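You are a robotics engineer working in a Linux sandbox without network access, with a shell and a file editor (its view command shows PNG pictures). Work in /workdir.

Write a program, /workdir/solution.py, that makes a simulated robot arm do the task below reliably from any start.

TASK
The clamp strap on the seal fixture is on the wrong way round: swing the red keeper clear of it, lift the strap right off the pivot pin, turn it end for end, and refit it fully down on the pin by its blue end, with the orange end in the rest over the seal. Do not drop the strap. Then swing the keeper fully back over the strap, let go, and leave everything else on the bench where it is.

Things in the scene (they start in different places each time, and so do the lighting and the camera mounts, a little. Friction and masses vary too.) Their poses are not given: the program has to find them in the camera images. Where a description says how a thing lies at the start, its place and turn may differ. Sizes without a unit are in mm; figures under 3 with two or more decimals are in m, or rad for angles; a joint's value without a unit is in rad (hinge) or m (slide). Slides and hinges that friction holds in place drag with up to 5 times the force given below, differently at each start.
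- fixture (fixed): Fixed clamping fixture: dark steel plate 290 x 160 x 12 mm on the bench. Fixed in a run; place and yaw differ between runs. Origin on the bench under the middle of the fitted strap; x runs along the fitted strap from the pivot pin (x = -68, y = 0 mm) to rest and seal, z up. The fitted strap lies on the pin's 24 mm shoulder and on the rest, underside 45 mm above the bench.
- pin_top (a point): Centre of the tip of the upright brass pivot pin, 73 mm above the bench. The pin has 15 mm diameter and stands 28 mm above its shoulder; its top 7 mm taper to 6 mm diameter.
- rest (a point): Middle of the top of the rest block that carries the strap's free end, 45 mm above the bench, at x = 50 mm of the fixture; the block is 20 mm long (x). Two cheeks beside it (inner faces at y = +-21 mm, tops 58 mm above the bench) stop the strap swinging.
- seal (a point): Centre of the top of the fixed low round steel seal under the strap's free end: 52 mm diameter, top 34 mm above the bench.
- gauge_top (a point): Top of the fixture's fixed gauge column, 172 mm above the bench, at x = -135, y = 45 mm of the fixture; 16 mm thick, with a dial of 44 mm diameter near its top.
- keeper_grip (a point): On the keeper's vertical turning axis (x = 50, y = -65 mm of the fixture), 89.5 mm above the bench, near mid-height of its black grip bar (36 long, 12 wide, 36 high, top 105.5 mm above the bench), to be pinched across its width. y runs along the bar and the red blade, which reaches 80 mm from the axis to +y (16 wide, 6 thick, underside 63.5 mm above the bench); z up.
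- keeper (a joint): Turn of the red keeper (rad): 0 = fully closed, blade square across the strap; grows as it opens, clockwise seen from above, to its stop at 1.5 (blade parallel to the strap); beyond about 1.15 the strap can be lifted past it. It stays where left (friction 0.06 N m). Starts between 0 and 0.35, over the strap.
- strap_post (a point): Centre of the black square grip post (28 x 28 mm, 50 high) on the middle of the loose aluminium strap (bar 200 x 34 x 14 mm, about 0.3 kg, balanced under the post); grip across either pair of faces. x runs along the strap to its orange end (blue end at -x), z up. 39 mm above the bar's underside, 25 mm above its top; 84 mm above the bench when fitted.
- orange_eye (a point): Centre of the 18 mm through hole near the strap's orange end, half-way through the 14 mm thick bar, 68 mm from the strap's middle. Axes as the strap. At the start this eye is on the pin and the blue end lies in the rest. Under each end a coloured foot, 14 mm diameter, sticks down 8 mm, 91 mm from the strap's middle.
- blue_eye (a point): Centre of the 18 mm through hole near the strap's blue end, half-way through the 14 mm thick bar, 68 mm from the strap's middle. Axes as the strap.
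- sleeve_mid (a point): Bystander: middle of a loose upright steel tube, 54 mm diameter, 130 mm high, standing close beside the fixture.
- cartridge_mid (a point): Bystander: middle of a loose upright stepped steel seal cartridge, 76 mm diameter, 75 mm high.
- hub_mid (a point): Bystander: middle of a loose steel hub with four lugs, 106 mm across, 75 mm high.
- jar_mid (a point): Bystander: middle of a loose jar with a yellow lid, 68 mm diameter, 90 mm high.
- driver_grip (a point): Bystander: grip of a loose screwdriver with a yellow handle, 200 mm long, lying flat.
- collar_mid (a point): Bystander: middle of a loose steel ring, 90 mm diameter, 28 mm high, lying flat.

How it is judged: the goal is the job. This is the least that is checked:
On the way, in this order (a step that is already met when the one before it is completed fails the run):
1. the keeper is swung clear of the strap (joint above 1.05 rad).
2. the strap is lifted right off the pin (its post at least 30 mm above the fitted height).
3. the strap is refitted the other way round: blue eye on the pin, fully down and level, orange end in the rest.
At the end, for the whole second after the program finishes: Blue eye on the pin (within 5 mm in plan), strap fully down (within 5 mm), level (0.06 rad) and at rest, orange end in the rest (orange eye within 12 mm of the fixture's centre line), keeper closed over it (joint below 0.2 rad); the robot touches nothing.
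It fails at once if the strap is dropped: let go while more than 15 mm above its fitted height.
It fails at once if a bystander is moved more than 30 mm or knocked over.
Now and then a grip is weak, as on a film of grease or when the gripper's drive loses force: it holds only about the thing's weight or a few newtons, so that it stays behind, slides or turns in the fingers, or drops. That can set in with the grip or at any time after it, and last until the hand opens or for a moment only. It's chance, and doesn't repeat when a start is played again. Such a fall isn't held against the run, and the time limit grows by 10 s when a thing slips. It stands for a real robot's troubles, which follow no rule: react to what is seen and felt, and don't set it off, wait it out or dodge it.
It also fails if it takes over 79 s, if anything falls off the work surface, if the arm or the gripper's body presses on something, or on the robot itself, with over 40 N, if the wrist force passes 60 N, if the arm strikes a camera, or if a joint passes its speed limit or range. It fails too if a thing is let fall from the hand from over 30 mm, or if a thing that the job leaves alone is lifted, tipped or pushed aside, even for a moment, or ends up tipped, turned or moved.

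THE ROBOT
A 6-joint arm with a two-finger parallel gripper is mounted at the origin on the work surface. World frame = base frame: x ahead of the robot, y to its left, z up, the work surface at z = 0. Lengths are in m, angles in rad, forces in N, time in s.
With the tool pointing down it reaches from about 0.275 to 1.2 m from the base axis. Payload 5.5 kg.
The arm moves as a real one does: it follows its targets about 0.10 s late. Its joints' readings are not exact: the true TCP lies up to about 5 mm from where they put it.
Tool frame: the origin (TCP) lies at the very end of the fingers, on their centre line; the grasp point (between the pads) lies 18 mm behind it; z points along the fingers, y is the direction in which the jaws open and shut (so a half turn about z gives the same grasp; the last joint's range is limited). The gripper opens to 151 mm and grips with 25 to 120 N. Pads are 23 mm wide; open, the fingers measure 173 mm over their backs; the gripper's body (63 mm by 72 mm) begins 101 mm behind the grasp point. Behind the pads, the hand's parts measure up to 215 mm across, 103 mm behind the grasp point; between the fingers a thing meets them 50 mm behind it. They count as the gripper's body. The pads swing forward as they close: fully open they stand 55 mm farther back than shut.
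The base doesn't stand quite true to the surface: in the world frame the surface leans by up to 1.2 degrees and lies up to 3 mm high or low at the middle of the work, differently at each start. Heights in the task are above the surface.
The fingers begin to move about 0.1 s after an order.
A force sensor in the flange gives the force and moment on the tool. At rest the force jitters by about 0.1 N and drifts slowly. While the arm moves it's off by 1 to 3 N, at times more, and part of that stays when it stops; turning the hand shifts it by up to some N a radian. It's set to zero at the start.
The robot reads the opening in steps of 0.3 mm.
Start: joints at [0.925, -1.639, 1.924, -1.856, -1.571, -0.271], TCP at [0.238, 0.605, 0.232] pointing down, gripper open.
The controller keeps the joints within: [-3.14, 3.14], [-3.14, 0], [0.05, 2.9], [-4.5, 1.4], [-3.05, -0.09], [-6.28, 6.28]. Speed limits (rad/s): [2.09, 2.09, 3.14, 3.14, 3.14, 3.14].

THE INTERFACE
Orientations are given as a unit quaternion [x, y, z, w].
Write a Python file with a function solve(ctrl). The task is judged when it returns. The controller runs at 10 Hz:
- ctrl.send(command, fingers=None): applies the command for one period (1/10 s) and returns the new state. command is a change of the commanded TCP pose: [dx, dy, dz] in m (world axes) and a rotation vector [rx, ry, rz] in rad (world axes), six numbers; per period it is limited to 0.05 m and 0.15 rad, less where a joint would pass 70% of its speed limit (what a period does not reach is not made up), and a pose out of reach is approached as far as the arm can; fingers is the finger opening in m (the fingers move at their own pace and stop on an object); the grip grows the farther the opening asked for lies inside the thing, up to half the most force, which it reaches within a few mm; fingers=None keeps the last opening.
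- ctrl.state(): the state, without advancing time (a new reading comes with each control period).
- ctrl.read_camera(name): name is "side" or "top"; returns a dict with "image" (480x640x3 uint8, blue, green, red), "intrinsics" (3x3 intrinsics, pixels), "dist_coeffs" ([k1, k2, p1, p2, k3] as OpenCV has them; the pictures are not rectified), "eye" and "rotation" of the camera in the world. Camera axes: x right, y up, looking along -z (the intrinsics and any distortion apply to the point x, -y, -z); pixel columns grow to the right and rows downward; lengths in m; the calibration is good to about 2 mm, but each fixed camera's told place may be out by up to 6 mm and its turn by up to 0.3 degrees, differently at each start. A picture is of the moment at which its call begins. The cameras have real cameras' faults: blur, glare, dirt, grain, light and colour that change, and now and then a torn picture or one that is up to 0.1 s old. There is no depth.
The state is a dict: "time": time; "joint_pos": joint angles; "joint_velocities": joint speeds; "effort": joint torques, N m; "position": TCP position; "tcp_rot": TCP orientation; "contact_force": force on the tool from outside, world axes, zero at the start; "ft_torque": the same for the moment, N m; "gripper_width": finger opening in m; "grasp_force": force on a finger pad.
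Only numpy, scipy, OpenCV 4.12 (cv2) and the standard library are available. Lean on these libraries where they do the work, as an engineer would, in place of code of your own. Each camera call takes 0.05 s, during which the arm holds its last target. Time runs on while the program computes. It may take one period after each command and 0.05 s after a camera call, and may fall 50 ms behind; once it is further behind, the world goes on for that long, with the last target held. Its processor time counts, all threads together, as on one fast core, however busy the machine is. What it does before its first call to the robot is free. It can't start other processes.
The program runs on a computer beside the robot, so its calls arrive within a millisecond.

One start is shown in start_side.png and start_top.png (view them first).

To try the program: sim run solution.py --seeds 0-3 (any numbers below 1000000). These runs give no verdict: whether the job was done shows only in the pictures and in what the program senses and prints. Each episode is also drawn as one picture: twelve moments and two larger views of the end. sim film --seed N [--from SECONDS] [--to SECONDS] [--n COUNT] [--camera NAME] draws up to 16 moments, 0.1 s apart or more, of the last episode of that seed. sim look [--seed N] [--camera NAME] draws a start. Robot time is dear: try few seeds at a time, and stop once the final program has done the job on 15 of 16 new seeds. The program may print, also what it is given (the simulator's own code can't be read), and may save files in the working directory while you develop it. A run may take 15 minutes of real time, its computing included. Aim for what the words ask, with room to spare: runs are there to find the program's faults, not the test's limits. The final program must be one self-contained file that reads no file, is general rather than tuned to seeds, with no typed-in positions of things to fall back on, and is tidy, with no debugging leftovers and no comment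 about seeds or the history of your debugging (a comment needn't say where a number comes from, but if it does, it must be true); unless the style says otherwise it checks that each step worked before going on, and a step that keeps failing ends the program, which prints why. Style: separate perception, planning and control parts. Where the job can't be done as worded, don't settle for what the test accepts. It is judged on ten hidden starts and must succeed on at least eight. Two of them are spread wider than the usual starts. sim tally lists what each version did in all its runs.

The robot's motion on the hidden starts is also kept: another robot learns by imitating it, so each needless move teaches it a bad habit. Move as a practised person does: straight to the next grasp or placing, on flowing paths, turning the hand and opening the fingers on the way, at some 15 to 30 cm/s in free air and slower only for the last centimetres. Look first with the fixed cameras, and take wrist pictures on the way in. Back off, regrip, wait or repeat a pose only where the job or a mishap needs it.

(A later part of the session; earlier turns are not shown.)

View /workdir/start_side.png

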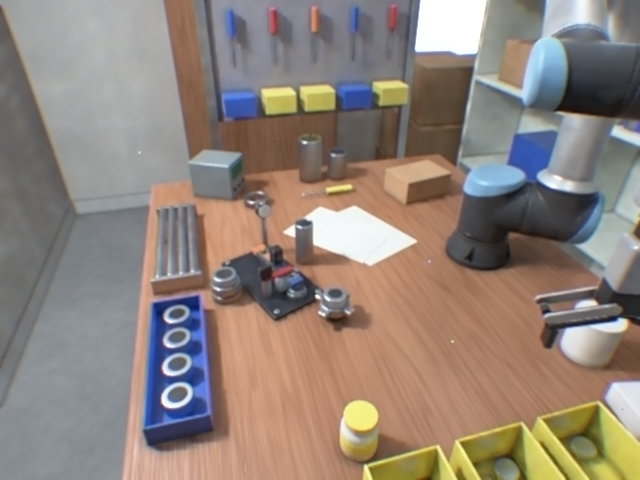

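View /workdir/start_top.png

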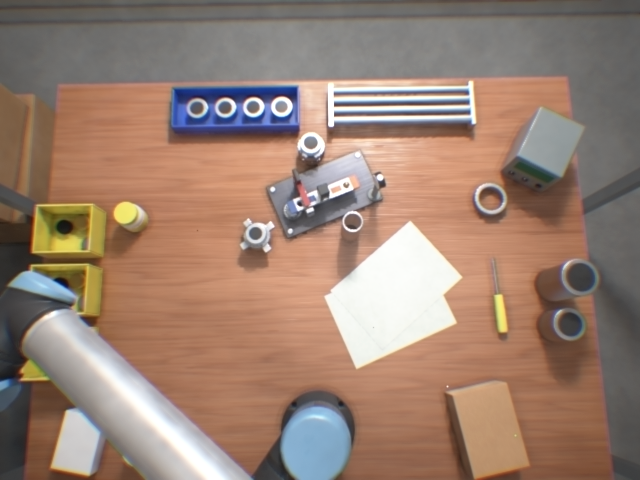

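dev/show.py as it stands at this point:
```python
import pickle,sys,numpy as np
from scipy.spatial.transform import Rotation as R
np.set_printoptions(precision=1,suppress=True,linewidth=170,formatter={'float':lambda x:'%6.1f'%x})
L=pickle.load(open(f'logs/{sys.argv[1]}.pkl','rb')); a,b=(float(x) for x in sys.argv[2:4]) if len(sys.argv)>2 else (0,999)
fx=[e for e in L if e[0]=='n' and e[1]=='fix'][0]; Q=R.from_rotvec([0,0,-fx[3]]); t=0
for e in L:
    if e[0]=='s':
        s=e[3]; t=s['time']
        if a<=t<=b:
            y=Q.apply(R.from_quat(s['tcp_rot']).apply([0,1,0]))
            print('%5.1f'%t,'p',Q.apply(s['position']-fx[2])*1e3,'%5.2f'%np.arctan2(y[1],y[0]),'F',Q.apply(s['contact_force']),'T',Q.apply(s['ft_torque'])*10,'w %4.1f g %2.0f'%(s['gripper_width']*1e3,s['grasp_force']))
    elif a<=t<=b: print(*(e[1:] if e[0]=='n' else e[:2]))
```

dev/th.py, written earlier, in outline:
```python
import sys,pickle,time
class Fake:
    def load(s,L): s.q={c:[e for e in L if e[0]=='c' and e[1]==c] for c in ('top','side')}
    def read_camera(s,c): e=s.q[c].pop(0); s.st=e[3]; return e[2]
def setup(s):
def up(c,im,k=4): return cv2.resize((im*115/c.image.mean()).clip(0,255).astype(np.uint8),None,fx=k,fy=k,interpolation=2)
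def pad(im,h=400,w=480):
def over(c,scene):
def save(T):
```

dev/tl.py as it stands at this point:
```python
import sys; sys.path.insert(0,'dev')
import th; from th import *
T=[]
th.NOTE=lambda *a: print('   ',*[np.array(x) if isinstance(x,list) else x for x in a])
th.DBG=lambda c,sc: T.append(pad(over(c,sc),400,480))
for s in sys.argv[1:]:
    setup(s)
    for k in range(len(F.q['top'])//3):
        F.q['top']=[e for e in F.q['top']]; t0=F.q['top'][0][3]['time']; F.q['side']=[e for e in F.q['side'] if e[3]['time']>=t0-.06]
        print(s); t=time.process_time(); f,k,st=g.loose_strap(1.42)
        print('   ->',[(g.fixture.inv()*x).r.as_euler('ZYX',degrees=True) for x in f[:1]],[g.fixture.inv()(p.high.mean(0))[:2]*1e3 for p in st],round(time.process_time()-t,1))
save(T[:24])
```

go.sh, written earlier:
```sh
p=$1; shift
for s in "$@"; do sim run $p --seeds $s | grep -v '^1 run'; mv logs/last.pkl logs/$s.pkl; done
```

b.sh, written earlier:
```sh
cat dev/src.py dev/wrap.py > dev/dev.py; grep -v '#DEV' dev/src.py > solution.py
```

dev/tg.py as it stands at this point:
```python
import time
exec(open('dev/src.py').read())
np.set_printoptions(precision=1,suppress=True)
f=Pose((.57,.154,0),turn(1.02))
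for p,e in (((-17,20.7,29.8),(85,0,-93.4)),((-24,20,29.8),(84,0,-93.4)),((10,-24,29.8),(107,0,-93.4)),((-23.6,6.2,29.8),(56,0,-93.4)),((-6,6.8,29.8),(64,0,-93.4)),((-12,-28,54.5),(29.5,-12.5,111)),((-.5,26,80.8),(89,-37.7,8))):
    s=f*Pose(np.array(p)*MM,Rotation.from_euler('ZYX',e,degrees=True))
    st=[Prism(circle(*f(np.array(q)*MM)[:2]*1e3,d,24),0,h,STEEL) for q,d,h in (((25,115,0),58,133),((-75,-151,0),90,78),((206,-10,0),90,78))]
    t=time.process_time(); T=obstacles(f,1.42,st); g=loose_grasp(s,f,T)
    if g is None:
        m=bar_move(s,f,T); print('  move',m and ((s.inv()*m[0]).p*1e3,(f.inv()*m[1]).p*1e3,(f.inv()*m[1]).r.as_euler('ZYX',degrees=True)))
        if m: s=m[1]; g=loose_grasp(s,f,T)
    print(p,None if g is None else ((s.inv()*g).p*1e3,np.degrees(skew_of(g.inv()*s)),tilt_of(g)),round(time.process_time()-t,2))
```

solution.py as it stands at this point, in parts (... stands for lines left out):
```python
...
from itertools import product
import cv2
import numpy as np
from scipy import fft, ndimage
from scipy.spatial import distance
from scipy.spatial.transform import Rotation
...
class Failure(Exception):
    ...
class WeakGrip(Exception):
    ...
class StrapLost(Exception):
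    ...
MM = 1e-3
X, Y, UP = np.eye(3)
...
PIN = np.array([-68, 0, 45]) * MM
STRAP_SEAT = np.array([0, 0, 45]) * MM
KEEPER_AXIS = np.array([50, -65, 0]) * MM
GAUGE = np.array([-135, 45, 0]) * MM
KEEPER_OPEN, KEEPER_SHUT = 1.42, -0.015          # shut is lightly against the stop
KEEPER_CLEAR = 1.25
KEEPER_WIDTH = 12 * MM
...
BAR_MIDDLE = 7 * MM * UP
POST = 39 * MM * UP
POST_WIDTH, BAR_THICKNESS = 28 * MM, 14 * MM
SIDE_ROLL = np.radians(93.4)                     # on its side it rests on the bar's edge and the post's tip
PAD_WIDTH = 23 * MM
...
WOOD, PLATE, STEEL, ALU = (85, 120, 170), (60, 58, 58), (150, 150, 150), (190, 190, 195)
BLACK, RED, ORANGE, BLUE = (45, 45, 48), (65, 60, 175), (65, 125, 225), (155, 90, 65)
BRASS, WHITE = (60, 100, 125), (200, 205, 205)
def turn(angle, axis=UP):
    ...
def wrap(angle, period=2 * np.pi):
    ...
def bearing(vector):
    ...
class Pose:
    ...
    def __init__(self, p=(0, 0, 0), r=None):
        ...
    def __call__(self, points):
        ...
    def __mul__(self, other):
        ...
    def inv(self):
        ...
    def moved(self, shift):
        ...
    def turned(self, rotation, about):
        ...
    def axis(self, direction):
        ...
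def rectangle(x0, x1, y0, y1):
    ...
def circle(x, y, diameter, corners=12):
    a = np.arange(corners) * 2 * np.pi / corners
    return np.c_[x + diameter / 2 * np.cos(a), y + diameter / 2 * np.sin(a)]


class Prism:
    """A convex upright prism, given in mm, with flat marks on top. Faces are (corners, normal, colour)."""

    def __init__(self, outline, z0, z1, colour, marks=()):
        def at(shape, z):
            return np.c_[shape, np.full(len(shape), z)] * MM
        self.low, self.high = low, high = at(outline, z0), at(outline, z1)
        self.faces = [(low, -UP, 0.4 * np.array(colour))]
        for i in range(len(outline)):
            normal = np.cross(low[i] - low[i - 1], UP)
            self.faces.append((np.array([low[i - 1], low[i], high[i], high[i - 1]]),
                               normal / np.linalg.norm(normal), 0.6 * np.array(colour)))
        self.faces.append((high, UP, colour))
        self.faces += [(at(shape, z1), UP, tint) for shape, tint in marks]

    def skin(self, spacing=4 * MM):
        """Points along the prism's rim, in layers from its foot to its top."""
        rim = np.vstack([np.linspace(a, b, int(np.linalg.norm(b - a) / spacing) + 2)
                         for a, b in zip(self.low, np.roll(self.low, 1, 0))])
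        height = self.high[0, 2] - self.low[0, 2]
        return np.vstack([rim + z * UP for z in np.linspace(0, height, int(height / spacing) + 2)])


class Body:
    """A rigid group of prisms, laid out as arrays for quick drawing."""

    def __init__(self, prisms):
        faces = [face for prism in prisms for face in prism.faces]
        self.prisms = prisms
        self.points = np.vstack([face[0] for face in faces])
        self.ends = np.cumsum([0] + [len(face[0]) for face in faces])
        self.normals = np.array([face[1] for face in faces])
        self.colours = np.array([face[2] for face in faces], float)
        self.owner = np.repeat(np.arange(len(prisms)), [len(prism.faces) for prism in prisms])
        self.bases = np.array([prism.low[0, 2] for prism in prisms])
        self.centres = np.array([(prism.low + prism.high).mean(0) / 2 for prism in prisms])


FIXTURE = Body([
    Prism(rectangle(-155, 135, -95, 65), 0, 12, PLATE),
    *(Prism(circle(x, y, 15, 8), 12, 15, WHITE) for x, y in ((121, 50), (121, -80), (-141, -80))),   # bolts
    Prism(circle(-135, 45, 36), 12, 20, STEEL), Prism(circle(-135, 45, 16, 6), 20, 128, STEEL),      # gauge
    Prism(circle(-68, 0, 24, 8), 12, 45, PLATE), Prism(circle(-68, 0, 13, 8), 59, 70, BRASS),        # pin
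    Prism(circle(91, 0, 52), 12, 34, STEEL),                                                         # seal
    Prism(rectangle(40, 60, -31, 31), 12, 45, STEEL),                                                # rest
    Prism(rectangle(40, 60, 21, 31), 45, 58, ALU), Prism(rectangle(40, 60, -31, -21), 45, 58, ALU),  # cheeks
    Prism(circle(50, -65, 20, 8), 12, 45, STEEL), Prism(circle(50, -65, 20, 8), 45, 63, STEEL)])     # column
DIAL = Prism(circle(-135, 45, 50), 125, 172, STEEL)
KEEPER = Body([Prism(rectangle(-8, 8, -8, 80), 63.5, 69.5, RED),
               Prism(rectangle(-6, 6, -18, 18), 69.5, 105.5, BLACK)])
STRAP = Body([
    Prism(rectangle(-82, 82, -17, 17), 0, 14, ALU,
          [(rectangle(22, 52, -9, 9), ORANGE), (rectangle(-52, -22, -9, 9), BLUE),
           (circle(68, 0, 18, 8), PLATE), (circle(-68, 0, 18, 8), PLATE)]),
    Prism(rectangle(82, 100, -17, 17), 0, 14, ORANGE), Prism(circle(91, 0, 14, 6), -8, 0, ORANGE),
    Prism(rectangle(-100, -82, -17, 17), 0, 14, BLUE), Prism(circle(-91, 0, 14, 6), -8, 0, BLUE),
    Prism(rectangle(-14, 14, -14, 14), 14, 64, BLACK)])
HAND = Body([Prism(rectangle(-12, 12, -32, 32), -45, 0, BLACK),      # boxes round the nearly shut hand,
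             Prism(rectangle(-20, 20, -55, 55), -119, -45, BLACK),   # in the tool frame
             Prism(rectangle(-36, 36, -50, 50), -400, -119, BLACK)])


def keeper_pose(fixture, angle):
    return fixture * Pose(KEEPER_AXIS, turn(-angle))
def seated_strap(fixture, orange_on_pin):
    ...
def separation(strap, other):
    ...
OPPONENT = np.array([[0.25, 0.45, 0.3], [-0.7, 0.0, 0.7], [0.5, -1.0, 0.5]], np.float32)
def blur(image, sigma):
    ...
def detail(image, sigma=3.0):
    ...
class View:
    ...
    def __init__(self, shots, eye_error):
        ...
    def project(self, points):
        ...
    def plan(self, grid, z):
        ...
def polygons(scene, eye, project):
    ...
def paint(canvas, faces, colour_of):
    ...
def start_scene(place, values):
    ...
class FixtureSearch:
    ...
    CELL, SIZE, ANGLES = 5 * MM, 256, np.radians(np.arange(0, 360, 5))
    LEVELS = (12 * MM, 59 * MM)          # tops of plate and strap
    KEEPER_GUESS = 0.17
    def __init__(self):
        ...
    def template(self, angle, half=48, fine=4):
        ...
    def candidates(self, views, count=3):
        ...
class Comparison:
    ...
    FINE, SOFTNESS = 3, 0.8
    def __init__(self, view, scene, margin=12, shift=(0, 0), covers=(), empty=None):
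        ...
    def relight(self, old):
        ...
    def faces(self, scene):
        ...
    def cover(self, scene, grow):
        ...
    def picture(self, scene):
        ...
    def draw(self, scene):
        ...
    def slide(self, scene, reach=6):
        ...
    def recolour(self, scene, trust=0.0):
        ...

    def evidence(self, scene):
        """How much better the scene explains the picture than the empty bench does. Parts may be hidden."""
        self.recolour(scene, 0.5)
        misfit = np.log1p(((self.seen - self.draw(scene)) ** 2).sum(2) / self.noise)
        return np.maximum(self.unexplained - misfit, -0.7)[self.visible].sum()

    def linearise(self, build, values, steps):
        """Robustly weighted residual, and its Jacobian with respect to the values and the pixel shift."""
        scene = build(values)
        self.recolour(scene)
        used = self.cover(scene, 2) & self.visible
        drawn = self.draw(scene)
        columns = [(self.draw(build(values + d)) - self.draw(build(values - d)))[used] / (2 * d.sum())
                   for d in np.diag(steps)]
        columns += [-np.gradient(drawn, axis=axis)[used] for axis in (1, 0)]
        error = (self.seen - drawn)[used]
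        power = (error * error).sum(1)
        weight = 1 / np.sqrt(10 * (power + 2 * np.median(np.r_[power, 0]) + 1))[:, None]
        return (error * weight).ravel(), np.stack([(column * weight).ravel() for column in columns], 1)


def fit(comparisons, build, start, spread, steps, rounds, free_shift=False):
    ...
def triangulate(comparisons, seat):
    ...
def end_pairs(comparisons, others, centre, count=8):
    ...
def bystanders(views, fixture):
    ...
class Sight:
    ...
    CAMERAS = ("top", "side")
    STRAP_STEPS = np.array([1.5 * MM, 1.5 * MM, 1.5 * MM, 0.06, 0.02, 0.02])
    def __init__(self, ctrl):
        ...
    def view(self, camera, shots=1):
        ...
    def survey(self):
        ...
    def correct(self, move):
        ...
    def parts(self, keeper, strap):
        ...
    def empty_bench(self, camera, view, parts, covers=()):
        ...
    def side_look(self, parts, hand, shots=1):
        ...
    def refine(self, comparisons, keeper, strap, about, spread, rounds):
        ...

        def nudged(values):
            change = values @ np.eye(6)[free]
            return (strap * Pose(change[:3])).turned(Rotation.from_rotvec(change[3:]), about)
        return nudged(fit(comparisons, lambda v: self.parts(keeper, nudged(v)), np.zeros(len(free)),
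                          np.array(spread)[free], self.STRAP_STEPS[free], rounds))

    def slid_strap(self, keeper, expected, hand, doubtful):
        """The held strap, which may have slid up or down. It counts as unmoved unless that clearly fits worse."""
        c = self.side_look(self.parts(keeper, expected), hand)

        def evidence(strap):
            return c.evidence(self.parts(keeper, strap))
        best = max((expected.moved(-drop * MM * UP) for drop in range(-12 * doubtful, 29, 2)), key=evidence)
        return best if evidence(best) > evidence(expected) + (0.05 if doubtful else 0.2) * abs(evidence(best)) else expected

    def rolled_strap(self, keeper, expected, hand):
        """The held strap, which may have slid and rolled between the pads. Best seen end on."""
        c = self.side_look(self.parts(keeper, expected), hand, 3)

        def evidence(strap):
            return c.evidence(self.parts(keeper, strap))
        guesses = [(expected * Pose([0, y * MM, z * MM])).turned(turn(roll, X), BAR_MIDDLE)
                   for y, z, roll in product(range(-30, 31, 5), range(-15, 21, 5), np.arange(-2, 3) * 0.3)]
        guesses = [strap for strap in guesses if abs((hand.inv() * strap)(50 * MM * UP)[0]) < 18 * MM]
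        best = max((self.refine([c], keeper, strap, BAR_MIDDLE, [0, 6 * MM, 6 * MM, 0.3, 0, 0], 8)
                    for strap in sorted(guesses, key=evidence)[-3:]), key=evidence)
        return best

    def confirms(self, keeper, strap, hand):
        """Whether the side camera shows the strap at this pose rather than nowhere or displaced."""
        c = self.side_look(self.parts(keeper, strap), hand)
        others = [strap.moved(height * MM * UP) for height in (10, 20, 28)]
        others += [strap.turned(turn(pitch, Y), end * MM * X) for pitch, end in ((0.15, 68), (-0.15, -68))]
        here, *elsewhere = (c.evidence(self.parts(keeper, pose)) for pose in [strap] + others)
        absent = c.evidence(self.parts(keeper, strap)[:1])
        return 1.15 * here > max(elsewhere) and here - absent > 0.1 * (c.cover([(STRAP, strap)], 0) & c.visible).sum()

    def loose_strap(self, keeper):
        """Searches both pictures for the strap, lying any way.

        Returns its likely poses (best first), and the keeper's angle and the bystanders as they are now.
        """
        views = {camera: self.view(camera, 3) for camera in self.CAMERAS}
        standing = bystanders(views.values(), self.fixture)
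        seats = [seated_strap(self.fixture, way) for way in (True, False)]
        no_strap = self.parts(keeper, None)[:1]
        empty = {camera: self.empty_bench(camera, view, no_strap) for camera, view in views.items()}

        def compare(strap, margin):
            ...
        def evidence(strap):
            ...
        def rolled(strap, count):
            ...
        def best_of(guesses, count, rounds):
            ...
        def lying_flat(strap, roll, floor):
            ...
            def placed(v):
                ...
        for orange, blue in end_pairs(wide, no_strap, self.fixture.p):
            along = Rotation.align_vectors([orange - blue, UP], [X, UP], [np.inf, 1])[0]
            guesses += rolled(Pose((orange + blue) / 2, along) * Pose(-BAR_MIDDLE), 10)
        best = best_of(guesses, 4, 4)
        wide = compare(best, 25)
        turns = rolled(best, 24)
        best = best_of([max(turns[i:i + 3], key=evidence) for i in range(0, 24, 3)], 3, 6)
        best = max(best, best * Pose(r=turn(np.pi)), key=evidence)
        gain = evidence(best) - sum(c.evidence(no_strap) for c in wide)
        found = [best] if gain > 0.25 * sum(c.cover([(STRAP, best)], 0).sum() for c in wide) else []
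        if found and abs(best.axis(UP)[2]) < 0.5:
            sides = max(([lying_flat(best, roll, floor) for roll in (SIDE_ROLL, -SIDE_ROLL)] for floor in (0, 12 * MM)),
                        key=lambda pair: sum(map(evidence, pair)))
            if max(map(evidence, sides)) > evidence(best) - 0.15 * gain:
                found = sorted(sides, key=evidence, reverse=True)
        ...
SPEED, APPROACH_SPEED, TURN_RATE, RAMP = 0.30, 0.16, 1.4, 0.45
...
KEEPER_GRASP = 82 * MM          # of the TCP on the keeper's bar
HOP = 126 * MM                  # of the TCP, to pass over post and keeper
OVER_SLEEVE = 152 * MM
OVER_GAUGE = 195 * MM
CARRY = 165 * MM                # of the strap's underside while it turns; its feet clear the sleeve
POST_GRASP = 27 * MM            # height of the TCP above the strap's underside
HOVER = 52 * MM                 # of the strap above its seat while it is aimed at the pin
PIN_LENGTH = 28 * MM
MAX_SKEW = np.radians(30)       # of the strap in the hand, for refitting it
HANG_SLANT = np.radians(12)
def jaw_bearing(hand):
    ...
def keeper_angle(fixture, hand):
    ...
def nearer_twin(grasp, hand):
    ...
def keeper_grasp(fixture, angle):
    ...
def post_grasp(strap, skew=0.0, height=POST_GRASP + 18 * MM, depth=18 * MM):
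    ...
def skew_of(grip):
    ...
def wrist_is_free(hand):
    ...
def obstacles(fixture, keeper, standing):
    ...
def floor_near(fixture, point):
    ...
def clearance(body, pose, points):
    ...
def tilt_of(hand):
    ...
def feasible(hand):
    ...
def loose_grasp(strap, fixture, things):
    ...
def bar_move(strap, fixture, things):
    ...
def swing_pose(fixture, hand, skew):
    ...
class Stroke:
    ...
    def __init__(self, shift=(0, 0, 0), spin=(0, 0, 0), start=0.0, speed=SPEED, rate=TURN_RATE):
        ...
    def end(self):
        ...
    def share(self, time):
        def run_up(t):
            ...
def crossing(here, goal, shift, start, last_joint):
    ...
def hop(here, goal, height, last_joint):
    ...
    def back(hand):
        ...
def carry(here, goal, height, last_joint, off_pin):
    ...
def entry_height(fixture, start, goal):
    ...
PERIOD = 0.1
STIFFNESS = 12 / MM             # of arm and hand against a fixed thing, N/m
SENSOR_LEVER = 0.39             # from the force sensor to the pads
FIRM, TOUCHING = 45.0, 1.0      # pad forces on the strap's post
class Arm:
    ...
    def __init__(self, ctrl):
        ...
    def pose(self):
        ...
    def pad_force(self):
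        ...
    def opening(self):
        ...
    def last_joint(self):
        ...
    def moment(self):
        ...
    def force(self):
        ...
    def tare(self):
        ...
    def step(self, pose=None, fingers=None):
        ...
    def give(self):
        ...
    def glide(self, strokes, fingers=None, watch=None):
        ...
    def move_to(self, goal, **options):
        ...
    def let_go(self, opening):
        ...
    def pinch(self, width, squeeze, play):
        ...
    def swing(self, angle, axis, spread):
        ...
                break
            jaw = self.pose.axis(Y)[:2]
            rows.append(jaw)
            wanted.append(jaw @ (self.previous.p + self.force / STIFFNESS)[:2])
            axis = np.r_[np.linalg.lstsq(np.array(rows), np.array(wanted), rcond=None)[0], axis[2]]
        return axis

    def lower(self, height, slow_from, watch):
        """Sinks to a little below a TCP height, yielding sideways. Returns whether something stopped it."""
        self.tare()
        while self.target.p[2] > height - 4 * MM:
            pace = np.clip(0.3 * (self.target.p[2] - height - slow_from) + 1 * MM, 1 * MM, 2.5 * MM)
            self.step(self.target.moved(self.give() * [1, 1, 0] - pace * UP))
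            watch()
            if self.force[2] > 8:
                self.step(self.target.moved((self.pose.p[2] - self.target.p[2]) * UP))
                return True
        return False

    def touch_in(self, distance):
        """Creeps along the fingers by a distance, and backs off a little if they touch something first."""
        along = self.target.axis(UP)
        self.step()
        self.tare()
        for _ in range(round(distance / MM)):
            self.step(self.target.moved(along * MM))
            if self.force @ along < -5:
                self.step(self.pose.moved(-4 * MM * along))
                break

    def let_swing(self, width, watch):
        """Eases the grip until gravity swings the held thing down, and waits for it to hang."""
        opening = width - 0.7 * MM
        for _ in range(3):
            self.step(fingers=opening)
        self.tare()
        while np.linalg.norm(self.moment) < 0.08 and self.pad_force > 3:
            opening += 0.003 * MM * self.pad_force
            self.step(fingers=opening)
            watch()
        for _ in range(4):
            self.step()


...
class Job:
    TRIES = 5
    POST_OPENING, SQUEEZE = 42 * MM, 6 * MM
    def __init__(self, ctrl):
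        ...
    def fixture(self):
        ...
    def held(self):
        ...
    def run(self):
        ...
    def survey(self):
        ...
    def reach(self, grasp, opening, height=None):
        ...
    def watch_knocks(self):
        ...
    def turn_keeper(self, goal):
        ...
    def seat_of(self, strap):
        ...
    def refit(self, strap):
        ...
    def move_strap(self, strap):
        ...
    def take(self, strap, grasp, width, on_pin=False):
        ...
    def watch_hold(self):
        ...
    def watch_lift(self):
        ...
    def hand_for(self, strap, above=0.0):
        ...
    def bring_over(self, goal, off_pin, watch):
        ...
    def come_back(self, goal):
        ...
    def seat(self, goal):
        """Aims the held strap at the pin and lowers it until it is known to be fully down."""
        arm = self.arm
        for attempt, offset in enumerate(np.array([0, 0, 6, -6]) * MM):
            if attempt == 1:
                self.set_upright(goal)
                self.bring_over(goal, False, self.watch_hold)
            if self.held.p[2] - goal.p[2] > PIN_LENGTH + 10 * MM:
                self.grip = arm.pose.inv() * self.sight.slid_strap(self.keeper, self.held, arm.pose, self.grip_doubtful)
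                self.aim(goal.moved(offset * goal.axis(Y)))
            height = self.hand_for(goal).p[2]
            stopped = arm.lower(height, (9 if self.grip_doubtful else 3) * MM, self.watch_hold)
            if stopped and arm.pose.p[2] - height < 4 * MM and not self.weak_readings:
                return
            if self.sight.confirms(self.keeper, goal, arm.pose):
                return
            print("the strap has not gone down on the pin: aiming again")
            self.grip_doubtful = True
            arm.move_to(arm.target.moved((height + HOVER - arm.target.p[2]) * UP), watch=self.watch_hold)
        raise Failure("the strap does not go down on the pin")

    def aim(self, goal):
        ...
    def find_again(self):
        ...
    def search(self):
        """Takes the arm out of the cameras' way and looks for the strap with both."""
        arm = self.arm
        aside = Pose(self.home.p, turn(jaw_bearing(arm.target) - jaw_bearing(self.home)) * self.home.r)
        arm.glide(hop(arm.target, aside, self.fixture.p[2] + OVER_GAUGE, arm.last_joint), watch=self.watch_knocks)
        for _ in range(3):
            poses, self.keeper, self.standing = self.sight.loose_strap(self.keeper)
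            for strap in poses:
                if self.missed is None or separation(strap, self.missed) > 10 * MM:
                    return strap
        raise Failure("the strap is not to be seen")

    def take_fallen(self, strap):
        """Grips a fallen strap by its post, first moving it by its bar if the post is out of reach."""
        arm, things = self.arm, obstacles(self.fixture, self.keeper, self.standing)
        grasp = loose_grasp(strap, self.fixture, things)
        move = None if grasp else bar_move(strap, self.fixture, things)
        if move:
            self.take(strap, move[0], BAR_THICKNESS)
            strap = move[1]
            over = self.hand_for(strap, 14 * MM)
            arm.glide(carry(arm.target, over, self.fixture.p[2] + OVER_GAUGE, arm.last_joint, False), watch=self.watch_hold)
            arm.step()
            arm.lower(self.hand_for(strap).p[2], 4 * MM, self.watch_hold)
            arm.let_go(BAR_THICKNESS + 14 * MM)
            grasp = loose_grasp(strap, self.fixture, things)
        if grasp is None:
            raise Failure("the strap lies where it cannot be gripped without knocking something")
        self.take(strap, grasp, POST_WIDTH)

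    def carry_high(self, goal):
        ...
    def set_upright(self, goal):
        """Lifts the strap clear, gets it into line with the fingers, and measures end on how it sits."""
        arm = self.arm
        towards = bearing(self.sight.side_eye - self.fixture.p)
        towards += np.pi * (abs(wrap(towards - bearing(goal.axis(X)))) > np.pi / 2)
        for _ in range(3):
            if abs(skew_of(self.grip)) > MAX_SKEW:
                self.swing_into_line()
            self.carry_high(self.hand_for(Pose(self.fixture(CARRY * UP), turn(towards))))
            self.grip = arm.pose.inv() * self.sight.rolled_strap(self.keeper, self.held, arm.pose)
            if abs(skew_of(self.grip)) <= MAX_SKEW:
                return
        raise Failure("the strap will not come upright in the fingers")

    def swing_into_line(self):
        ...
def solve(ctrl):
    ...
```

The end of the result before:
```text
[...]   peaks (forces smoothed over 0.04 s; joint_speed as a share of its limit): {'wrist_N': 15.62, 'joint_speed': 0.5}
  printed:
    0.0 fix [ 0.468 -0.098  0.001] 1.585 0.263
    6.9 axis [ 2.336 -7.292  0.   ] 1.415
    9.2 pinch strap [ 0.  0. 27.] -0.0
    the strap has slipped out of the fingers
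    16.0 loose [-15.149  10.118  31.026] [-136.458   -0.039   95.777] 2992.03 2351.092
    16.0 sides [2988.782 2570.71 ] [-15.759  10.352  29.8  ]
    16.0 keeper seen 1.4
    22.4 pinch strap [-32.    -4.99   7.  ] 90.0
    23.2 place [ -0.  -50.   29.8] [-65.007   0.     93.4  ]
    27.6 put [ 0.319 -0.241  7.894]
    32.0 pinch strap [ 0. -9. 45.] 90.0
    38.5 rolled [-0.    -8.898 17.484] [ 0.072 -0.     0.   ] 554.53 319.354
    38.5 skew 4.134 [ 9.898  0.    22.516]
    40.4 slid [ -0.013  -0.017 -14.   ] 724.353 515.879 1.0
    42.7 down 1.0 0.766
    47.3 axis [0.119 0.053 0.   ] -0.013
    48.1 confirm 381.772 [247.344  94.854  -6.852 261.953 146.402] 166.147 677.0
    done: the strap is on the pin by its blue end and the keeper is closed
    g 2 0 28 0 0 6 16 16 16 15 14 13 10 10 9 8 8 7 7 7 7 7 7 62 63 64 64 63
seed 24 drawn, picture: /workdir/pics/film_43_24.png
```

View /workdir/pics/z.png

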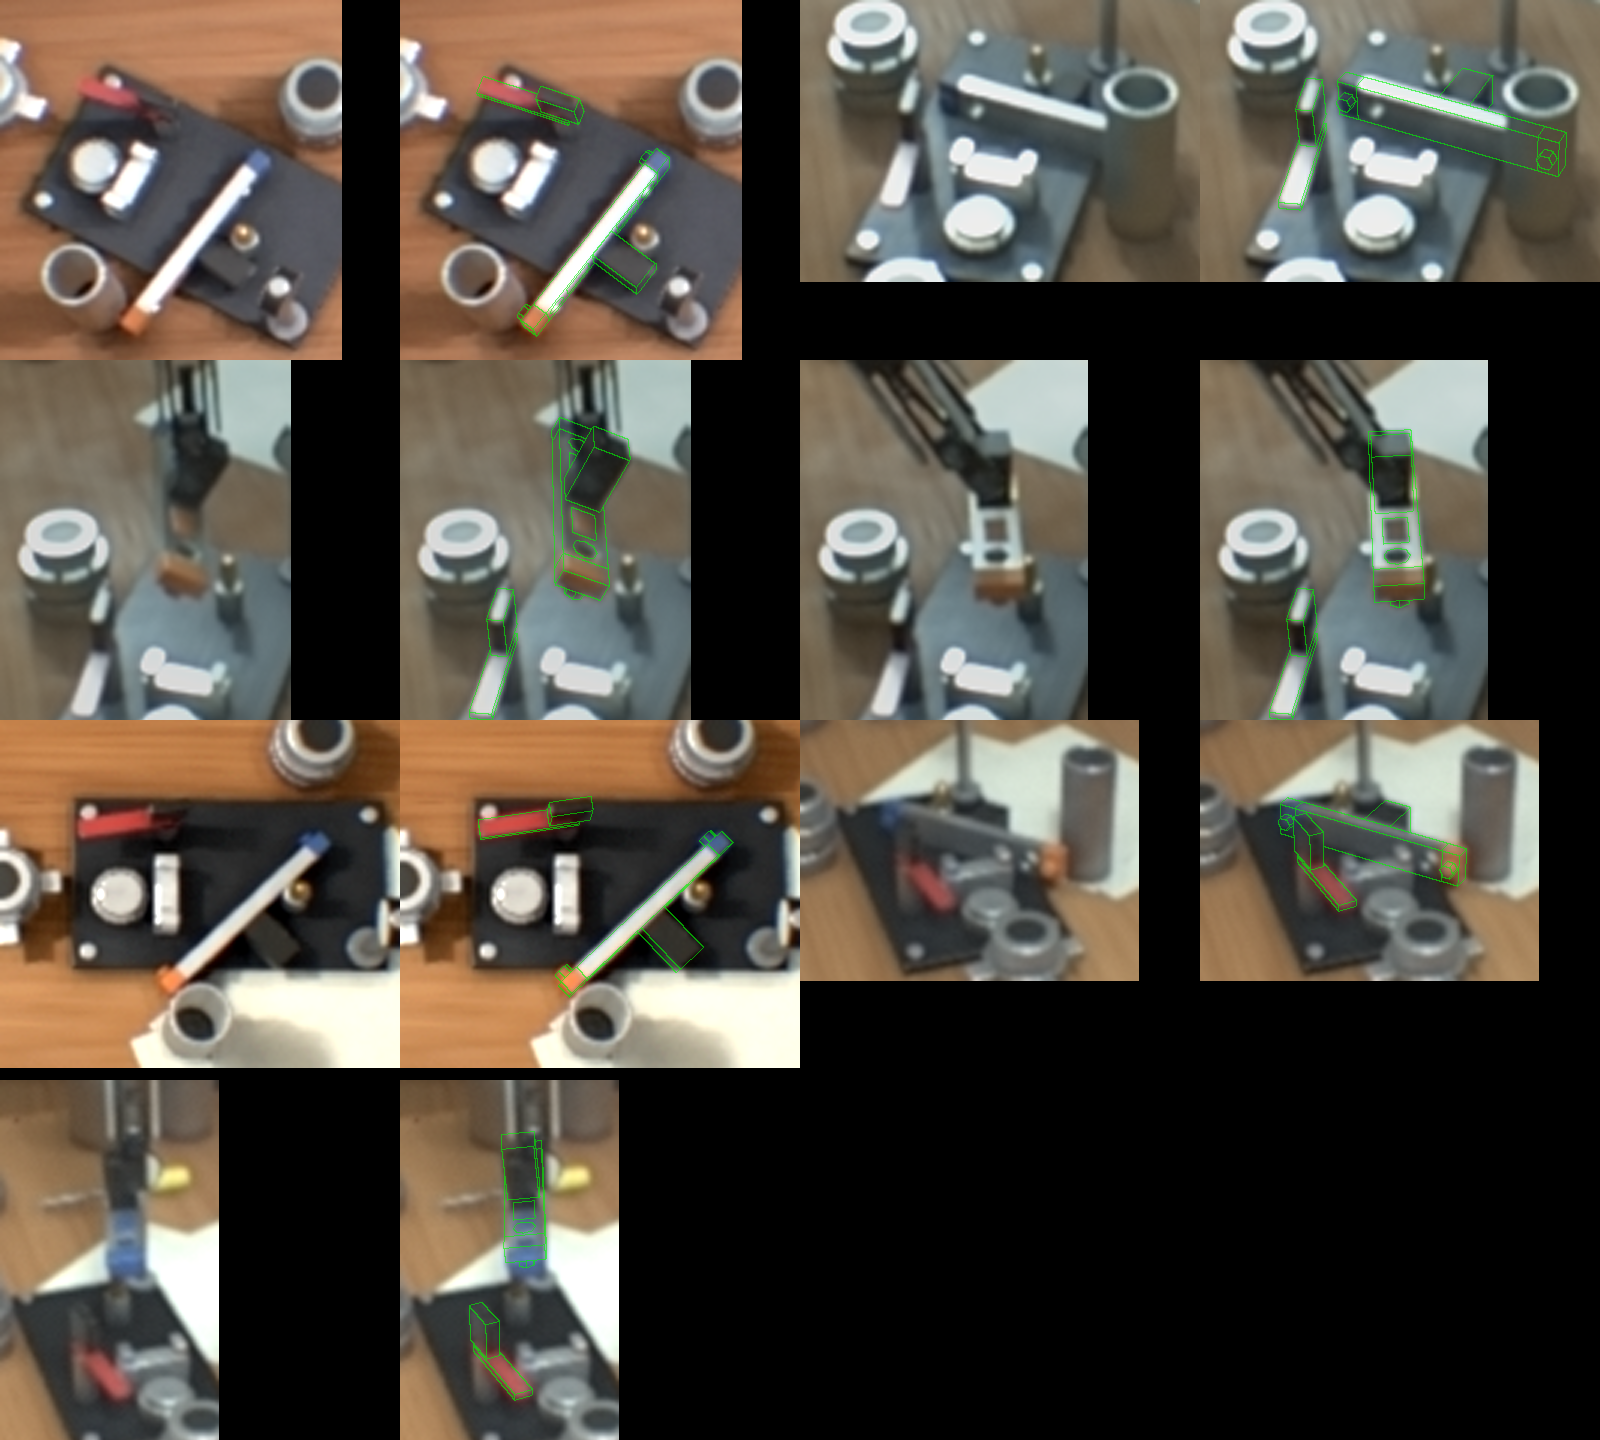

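```bash
cd /workdir; python3 dev/show.py 12 40.9 42.0;  python3 dev/show.py 24 26.8 27.8; cp logs/24.pkl logs/r24.pkl; python3 - <<'E'
s=open('dev/src.py').read()
def rep(a,b):
    global s
    assert a in s,a
    s=s.replace(a,b)
rep("HAND = Body(","ORANGE_END = Body(STRAP.prisms[1:2])\nHAND = Body(")
rep("    def linearise(",'''    def colour_order(self, strap):
        """Positive if the strap's orange end, at this pose, looks warmer than its blue end."""
        ends = [self.image[self.cover([(ORANGE_END, strap * Pose(r=turn(angle)))], 0) & self.visible]
                for angle in (0, np.pi)]
        orange, blue = ((end[:, 2] - end[:, 0]).sum() / (end.sum() + 1) for end in ends)
        return orange - blue

    def linearise(''')
rep("        best = max(best, best * Pose(r=turn(np.pi)), key=evidence)\n","        NOTE('order', [c.colour_order(best) for c in wide]) #DEV\n        if sum(c.colour_order(best) for c in wide) < 0:\n            best = best * Pose(r=turn(np.pi))\n")
a=s.index("        NOTE('confirm'"); b=s.index("    def loose_strap")
s=s[:a]+'''        area = (c.cover([(STRAP, strap)], 0) & c.visible).sum()
        NOTE('confirm', here, elsewhere, absent, area, c.colour_order(strap)) #DEV
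        return 1.15 * here > max(elsewhere) and here - absent > 0.1 * area and c.colour_order(strap) > 0

'''+s[b:]
rep("rather than nowhere or displaced","rather than nowhere, displaced or reversed")
open('dev/src.py','w').write(s)
E
cat > dev/tc.py <<'E'
import sys; sys.path.insert(0,'dev')
import th; from th import *
th.NOTE=lambda *a: print('   ',*[np.array(x) if isinstance(x,list) else x for x in a])
for s in sys.argv[1:]:
    setup(s); e=F.q['side'][-1]; st=e[3]; F.q['side']=[e]
    print(s,g.confirms(0,seated_strap(g.fixture,False),Pose(st['position'],Rotation.from_quat(st['tcp_rot']))))
E
export OMP_NUM_THREADS=1; python3 dev/tc.py r24 r12 8 11 14 21 30 31; python3 dev/tl.py r24 d12 d25 d26 d23 d21 e12| grep -E "order|->"
```

```text
 40.9 p [  -3.1   -1.6  117.8]  0.00 F [  -0.0   -0.7   -2.6] T [ -21.0   -0.3    0.2] w 25.5 g 62
 41.0 p [  -3.1   -1.6  115.3]  0.00 F [  -0.3   -1.2   -3.0] T [ -20.6   -0.3    0.4] w 25.5 g 62
 41.1 p [  -3.1   -1.7  112.9]  0.00 F [  -0.3   -1.2   -2.5] T [ -20.8   -0.3    0.4] w 25.5 g 62
 41.2 p [  -3.1   -1.7  110.4]  0.00 F [  -0.7   -1.2   -2.4] T [ -20.6   -0.3    0.4] w 25.5 g 62
 41.3 p [  -3.1   -1.7  107.9]  0.00 F [   0.2   -1.2   -2.0] T [ -20.5    0.1    0.6] w 25.5 g 62
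 41.4 p [  -3.1   -1.7  105.4]  0.00 F [  -0.2   -0.9   -2.6] T [ -20.6   -0.1    0.4] w 25.5 g 62
 41.5 p [  -3.1   -1.7  102.9]  0.00 F [  -0.3   -0.1   -2.2] T [ -17.2   -0.6   -0.7] w 25.5 g 62
 41.6 p [  -2.9   -1.4  100.5] -0.00 F [   1.8    1.8    7.0] T [   8.4   -0.3   -5.1] w 25.8 g 63
 41.7 p [  -3.0   -1.2   98.8] -0.00 F [   0.9    1.9   -4.4] T [ -13.0   -6.7   -4.6] w 25.8 g 62
down True 17.722611527570376
c side
confirm 171.67589 [np.float32(417.10788), np.float32(746.5614), np.float32(533.2797), np.float32(275.35193), np.float32(479.35577)] 90.140076 936
 41.9 p [  -3.0   -1.2  100.3] -0.00 F [   0.4    1.8   -4.0] T [ -10.5   -5.5   -4.3] w 25.5 g 62
 42.0 p [  -3.1   -1.2  102.1] -0.00 F [  -0.9   -1.0   -3.6] T [ -19.9    0.2    0.5] w 25.5 g 62
 26.8 p [ -26.7  -25.8   69.5]  0.44 F [  -1.9   -4.6   -4.5] T [  -0.7    2.9   -1.0] w  9.7 g 60
 26.9 p [ -26.6  -25.7   55.5]  0.44 F [  -2.2   -3.9   -4.7] T [  -0.6    2.9   -1.0] w  9.7 g 60
 27.0 p [ -26.6  -25.5   45.4]  0.44 F [  -2.3   -3.4   -5.3] T [  -0.4    2.9   -1.0] w  9.7 g 60
 27.1 p [ -26.5  -25.5   40.0]  0.44 F [  -2.0   -3.9   -4.7] T [  -0.7    3.0   -1.1] w  9.7 g 60
 27.2 p [ -26.6  -25.6   38.3]  0.44 F [  -2.2   -3.7   -4.3] T [  -0.7    3.0   -1.0] w  9.7 g 60
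 27.3 p [ -26.7  -25.8   37.6]  0.44 F [  -1.5   -3.9   -3.8] T [  -1.0    2.9   -1.1] w  9.7 g 60
 27.4 p [ -26.7  -25.8   35.5]  0.44 F [  -1.8   -3.2   -2.2] T [  -0.3    2.2   -0.9] w  9.7 g 60
 27.5 p [ -27.0  -26.1   33.4]  0.44 F [  -2.8   -1.6    6.4] T [   2.1   -0.8   -0.1] w  9.7 g 61
 27.6 p [ -27.2  -26.4   32.3]  0.44 F [  -2.3   -1.2    9.5] T [   1.9   -4.2    0.2] w  9.7 g 62
put [   0.3   -0.2    7.9]
 27.7 p [ -27.0  -26.6   33.4]  0.44 F [  -1.0   -5.5    3.8] T [ -11.1   -6.1   -1.0] w  9.7 g 61
    confirm 381.66855 [245.49  93.15 -10.01 260.27 143.54] 162.61664 677 -0.26010364
r24 False
    confirm 987.53345 [535.07 142.19 -18.06 653.61 275.16] 64.90405 1170 0.076763436
r12 True
    confirm 685.44 [645.02  82.18 -43.42 337.15 384.63] 153.62085 1121 0.06390137
8 True
    confirm 373.86554 [ 234.75 -238.48 -385.19   61.21    9.92] 117.56013 1004 0.14536373
11 True
    confirm 357.82916 [  95.04  -69.16 -124.8   200.6   -26.28] 134.17664 774 0.19976601
14 True
    confirm 498.06525 [ 219.35 -102.14 -297.44  233.79    5.99] 73.3824 1040 0.19492668
21 True
    confirm 538.7952 [331.3   68.47 -65.36 332.33 121.83] 215.73038 650 0.13621424
30 True
    confirm 418.8587 [304.63 143.94  78.33 333.51 125.85] 116.7511 514 0.11752422
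31 True
    order [0.38 0.3 ]
   -> [array([ 43.48,   0.  , -93.4 ])] [array([ 29.16, 117.1 ]), array([192.45,  -5.22]), array([ -92.08, -146.21])] 5.0
    order [0.24 0.1 ]
   -> [array([106.99,  -0.  , -93.4 ])] [array([ 30.04, 109.13]), array([206.32, -11.73]), array([ -76.88, -152.36])] 5.5
    order [0.2  0.25]
   -> [array([ 63.96,  -0.  , -93.4 ])] [array([-21.79, 120.65]), array([207.18, -10.13]), array([ -11.8 , -153.76])] 4.9
    order [0.36 0.19]
   -> [array([ 29.48, -12.47, 111.01])] [array([-22.51, 112.25]), array([ -40.48, -152.95]), array([206.31,  -4.22])] 7.8
    order [0.26 0.18]
   -> [array([ 89.16, -37.74,   8.36])] [array([  2.19, 115.55]), array([206.79,  14.74]), array([ -55.11, -153.38])] 8.2
    order [0.48 0.11]
   -> [array([163.7 ,  -0.87,  22.44])] [array([ 38.8 , 182.96]), array([294.57, -82.11]), array([ -74.22, -140.88])] 10.7
    order [0.36 0.1 ]
   -> [array([ 83.89,   0.  , -93.4 ])] [array([ 30.88, 112.57]), array([206.32, -11.73]), array([ -74.75, -151.06])] 10.0
    order [0.35 0.1 ]
   -> [array([ 83.95,  -0.  , -93.4 ])] [array([ 30.88, 112.57]), array([204.19, -13.03]), array([ -71.31, -151.89])] 9.4
    order [-0.24 -0.12]
   -> [] [array([ 30.88, 112.57]), array([206.32, -11.73]), array([ -74.75, -151.06])] 11.2
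    order [0.36 0.1 ]
   -> [array([ 83.76,   0.  , -93.4 ])] [array([ 30.88, 112.57]), array([206.32, -11.73]), array([ -76.88, -152.36])] 10.3
    order [0.36 0.1 ]
   -> [array([ 83.91,   0.  , -93.4 ])] [array([ 30.88, 112.57]), array([206.32, -11.73]), array([ -74.75, -151.06])] 9.3
```

```bash
cd /workdir; python3 - <<'E'
s=open('dev/src.py').read()
def rep(a,b):
    global s
    assert a in s,a
    s=s.replace(a,b)
a=s.index("    def lower("); b=s.index("    def touch_in(")
s=s[:a]+'''    def lower(self, height, slow_from, watch):
        """Sinks, yielding sideways, until stopped near a TCP height or twice at the same place above it."""
        self.tare()
        stopped_at = np.inf
        while self.target.p[2] > height - 10 * MM:
            z = self.target.p[2]
            pace = 1 * MM if z > stopped_at - 4 * MM else np.clip(1 * MM + 0.3 * (z - height - slow_from), 1 * MM, 2.5 * MM)
            self.step(self.target.moved(self.give() * [1, 1, 0] - pace * UP))
            watch()
            if self.force[2] > 8:
                z = self.pose.p[2]
                self.step(self.target.moved(self.give() * [1, 1, 0] + (z - self.target.p[2]) * UP))
                if z < height + 4 * MM or z > stopped_at - 1.5 * MM:
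                    return
                stopped_at = z

'''+s[b:]
rep("stopped = arm.lower(","arm.lower(")
rep("NOTE('down', stopped, ","NOTE('down', ")
rep("if stopped and arm.pose.p[2] - height < 4 * MM and","if abs(arm.pose.p[2] - height) < 4 * MM and")
a=s.index("    def slid_strap("); b=s.index("    def rolled_strap(")
s=s[:a]+'''    def slid_strap(self, keeper, expected, hand, doubtful):
        """The held strap, which may have slid up or down. It counts as unmoved unless two looks deny it."""
        guesses = [expected] + [expected.moved(-drop * MM * UP) for drop in range(-12 * doubtful, 29, 2)]
        for shots in (1, 3):
            c = self.side_look(self.parts(keeper, expected), hand, shots)
            scores = np.array([c.evidence(self.parts(keeper, strap)) for strap in guesses])
            NOTE('slid', (expected.inv()*guesses[scores.argmax()]).p[2]*1e3, scores.max(), scores[0], doubtful) #DEV
            if scores[0] >= scores.max() - (0.05 if doubtful else 0.2) * abs(scores.max()):
                return expected
        return guesses[scores.argmax()]

'''+s[b:]
a=s.index("    def confirms("); b=s.index("    def loose_strap(")
s=s[:a]+'''    def confirms(self, keeper, strap, hand):
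        """Whether the side camera shows the strap at this pose rather than nowhere, displaced or reversed."""
        others = [strap.moved(height * MM * UP) for height in (10, 20, 28)]
        others += [strap.turned(turn(pitch, Y), eye * MM * X) for pitch, eye in ((0.15, 68), (-0.15, -68))]
        for shots in (1, 3):
            c = self.side_look(self.parts(keeper, strap), hand, shots)
            here, *elsewhere = (c.evidence(self.parts(keeper, pose)) for pose in [strap] + others)
            gain = here - c.evidence(self.parts(keeper, strap)[:1])
            area = (c.cover([(STRAP, strap)], 0) & c.visible).sum()
            NOTE('confirm', here, elsewhere, gain/area, c.colour_order(strap)) #DEV
            if 1.15 * here > max(elsewhere) and gain > 0.1 * area and c.colour_order(strap) > 0:
                return True
        return False

'''+s[b:]
rep('''        for _ in range(3):
            if abs(skew_of(self.grip)) > MAX_SKEW:
''','''
        def in_line():
            return abs(skew_of(self.grip)) <= (MAX_SKEW if wrist_is_free(self.hand_for(goal)) else HANG_SLANT)
        for _ in range(3):
            if not in_line():
''')
rep("            if abs(skew_of(self.grip)) <= MAX_SKEW:\n","            if in_line():\n")
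open('dev/src.py','w').write(s)
E
bash dev/b.sh
t(){ echo "$1" > dev/inject.json; bash dev/go.sh dev/dev.py $2 | cut -c1-220; }
t '{"t":0.15,"w":[27.6,27.6,27.6,27.6,27.6,27.6,27.6,27.6,27.6,27.6,27.6,27.6,27.6,27.6,27.6,27.6,27.6,27.6,27.6,27.6,27.6,27.6,27.6,27.6,27.6,27.6,27.6,27.6,27.6,27.6]}' 32
t '{"t":0.45,"w":[28.5,28.5,28.5]}' 33
t '{"t":2.0,"w":[27.96,27.96]}' 34
t '{"t":0.95,"w":[27.5,27.5,27.5,27.5,27.5,27.5,27.5,27.5,27.5,27.5,27.5,27.5,27.5,27.5,27.5,27.5,27.5,27.5,27.5,27.5,27.5,27.5,27.5,27.5,27.5,27.5,27.5,27.5,27.5,27.5,27.5,27.5,27.5,27.5,27.5,27.5,27.5,27.5,27.5,27.5]}' 35
t '{"t":3.4,"w":[28.5,28.5,28.5]}' 36
```

```text
seed 32: ran (25.09 s, 0.44 s of it while the program computed)
  peaks (forces smoothed over 0.04 s; joint_speed as a share of its limit): {'wrist_N': 23.43, 'joint_speed': 0.47}
  printed:
    0.0 fix [0.56  0.118 0.002] 1.273 0.296
    6.4 axis [ 0.264 -8.405  0.   ] 1.417
    8.7 pinch strap [ 0.  0. 27.] 0.0
    the grip is weak: putting the strap back to take it afresh
    11.3 down 0.121
    11.3 confirm 947.889 [649.403 553.745 479.631 562.537 794.855] 1.32 0.15
    11.6 pinch strap [ 0.  0. 27.] 0.0
    16.0 slid -2.0 1407.97 1399.563 0.0
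    18.2 down 0.887
    22.9 axis [ 0.201 -0.103  0.   ] -0.013
    23.7 confirm 1124.545 [793.723 477.035 333.079 890.088 548.733] 0.977 0.237
    done: the strap is on the pin by its blue end and the keeper is closed
    g 4 0 0 27 12 12 12 12 12 12 12 12 12 12 12 12 12 12 12 13 13 12 27 63 62
seed 32 drawn, picture: /workdir/pics/film_44_32.png
seed 33: ran (25.54 s, 0.29 s of it while the program computed)
  peaks (forces smoothed over 0.04 s; joint_speed as a share of its limit): {'wrist_N': 20.05, 'joint_speed': 0.47}
  printed:
    0.0 fix [ 0.602  0.028 -0.002] 1.155 0.096
    7.0 axis [ 2.949 -3.796  0.   ] 1.418
    9.3 pinch strap [ 0.  0. 27.] 0.0
    the grip is weak: putting the strap back to take it afresh
    10.8 slid -28.0 414.954 66.652 1.0
    10.8 slid -28.0 394.889 146.436 1.0
    the strap has slipped out of the fingers
    11.3 confirm 925.016 [567.687 296.892 138.765 386.73  687.461] 1.013 0.224
    12.0 pinch strap [ 0.  0. 27.] 0.0
    16.4 slid 0.0 796.603 796.603 0.0
    18.7 down 0.51
    23.4 axis [0.118 0.212 0.   ] -0.013
    24.2 confirm 1011.631 [691.874 299.325   0.519 749.618 308.826] 0.869 0.172
    done: the strap is on the pin by its blue end and the keeper is closed
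    g 0 27 0 27
seed 33 drawn, picture: /workdir/pics/film_45_33.png
seed 34: ran (22.48 s, 0.53 s of it while the program computed)
  peaks (forces smoothed over 0.04 s; joint_speed as a share of its limit): {'wrist_N': 16.78, 'joint_speed': 0.48}
  printed:
    0.0 fix [ 0.485  0.224 -0.002] 1.831 0.193
    6.2 axis [5.534 0.116 0.   ] 1.417
    8.5 pinch strap [ 0.  0. 27.] -0.0
    12.9 slid -28.0 1054.554 -74.682 1.0
    12.9 slid -28.0 1021.716 -54.923 1.0
    15.7 down 1.167
    20.3 axis [0.088 0.227 0.   ] -0.013
    21.1 confirm 628.853 [554.304 323.661  76.944 440.486 268.905] 0.462 0.254
    done: the strap is on the pin by its blue end and the keeper is closed
    g 0 27 2 1 62 64 63 62
seed 34 drawn, picture: /workdir/pics/film_46_34.png
seed 35: ran (28.43 s, 0.23 s of it while the program computed)
  peaks (forces smoothed over 0.04 s; joint_speed as a share of its limit): {'wrist_N': 25.88, 'joint_speed': 0.49}
  printed:
    0.0 fix [ 0.543 -0.102 -0.001] 2.335 0.293
    6.6 axis [ 1.349 -4.317  0.   ] 1.417
    8.9 pinch strap [ 0.  0. 27.] -0.0
    the grip is weak: putting the strap back to take it afresh
    12.0 slid 0.0 662.012 662.012 1.0
    14.8 down 0.27
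    14.8 confirm 540.852 [290.581  58.322 -65.83  211.879 308.909] 0.56 0.163
    14.9 pinch strap [-0.039 -0.017 27.019] -0.0
    19.3 slid 0.0 694.115 694.115 0.0
    21.6 down 0.592
    26.3 axis [ 0.219 -0.153  0.   ] -0.013
    27.1 confirm 545.928 [ 262.705  -28.743 -163.509  266.794   74.168] 0.491 0.155
    done: the strap is on the pin by its blue end and the keeper is closed
    g 0 27 15 15 15 15 15 15 15 15 15 15 15 15 15 15 15 15 15 15 15 15 15 15 15 15 15 15 15 15 15 15 15 15 15 15 15 15 15 15 15 17 0 27 62 62
seed 35 drawn, picture: /workdir/pics/film_47_35.png
seed 36: ran (20.62 s, 0.33 s of it while the program computed)
  peaks (forces smoothed over 0.04 s; joint_speed as a share of its limit): {'wrist_N': 18.75, 'joint_speed': 0.49}
  printed:
    0.0 fix [ 0.47  -0.059  0.001] 1.41 0.109
    6.9 axis [3.691 2.013 0.   ] 1.418
    9.2 pinch strap [ 0.  0. 27.] -0.0
    13.6 slid -28.0 267.922 163.519 1.0
    13.6 slid -28.0 415.605 221.06 1.0
    the strap has slipped out of the fingers
    14.1 confirm 1018.859 [762.543 541.884 423.29  872.479 590.61 ] 1.276 0.242
    18.5 axis [0.043 0.21  0.   ] -0.013
    19.3 confirm 544.188 [ 306.636   70.689 -156.199  345.839  125.955] 0.593 0.24
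    done: the strap is on the pin by its blue end and the keeper is closed
    g 0 27
seed 36 drawn, picture: /workdir/pics/film_48_36.png
```

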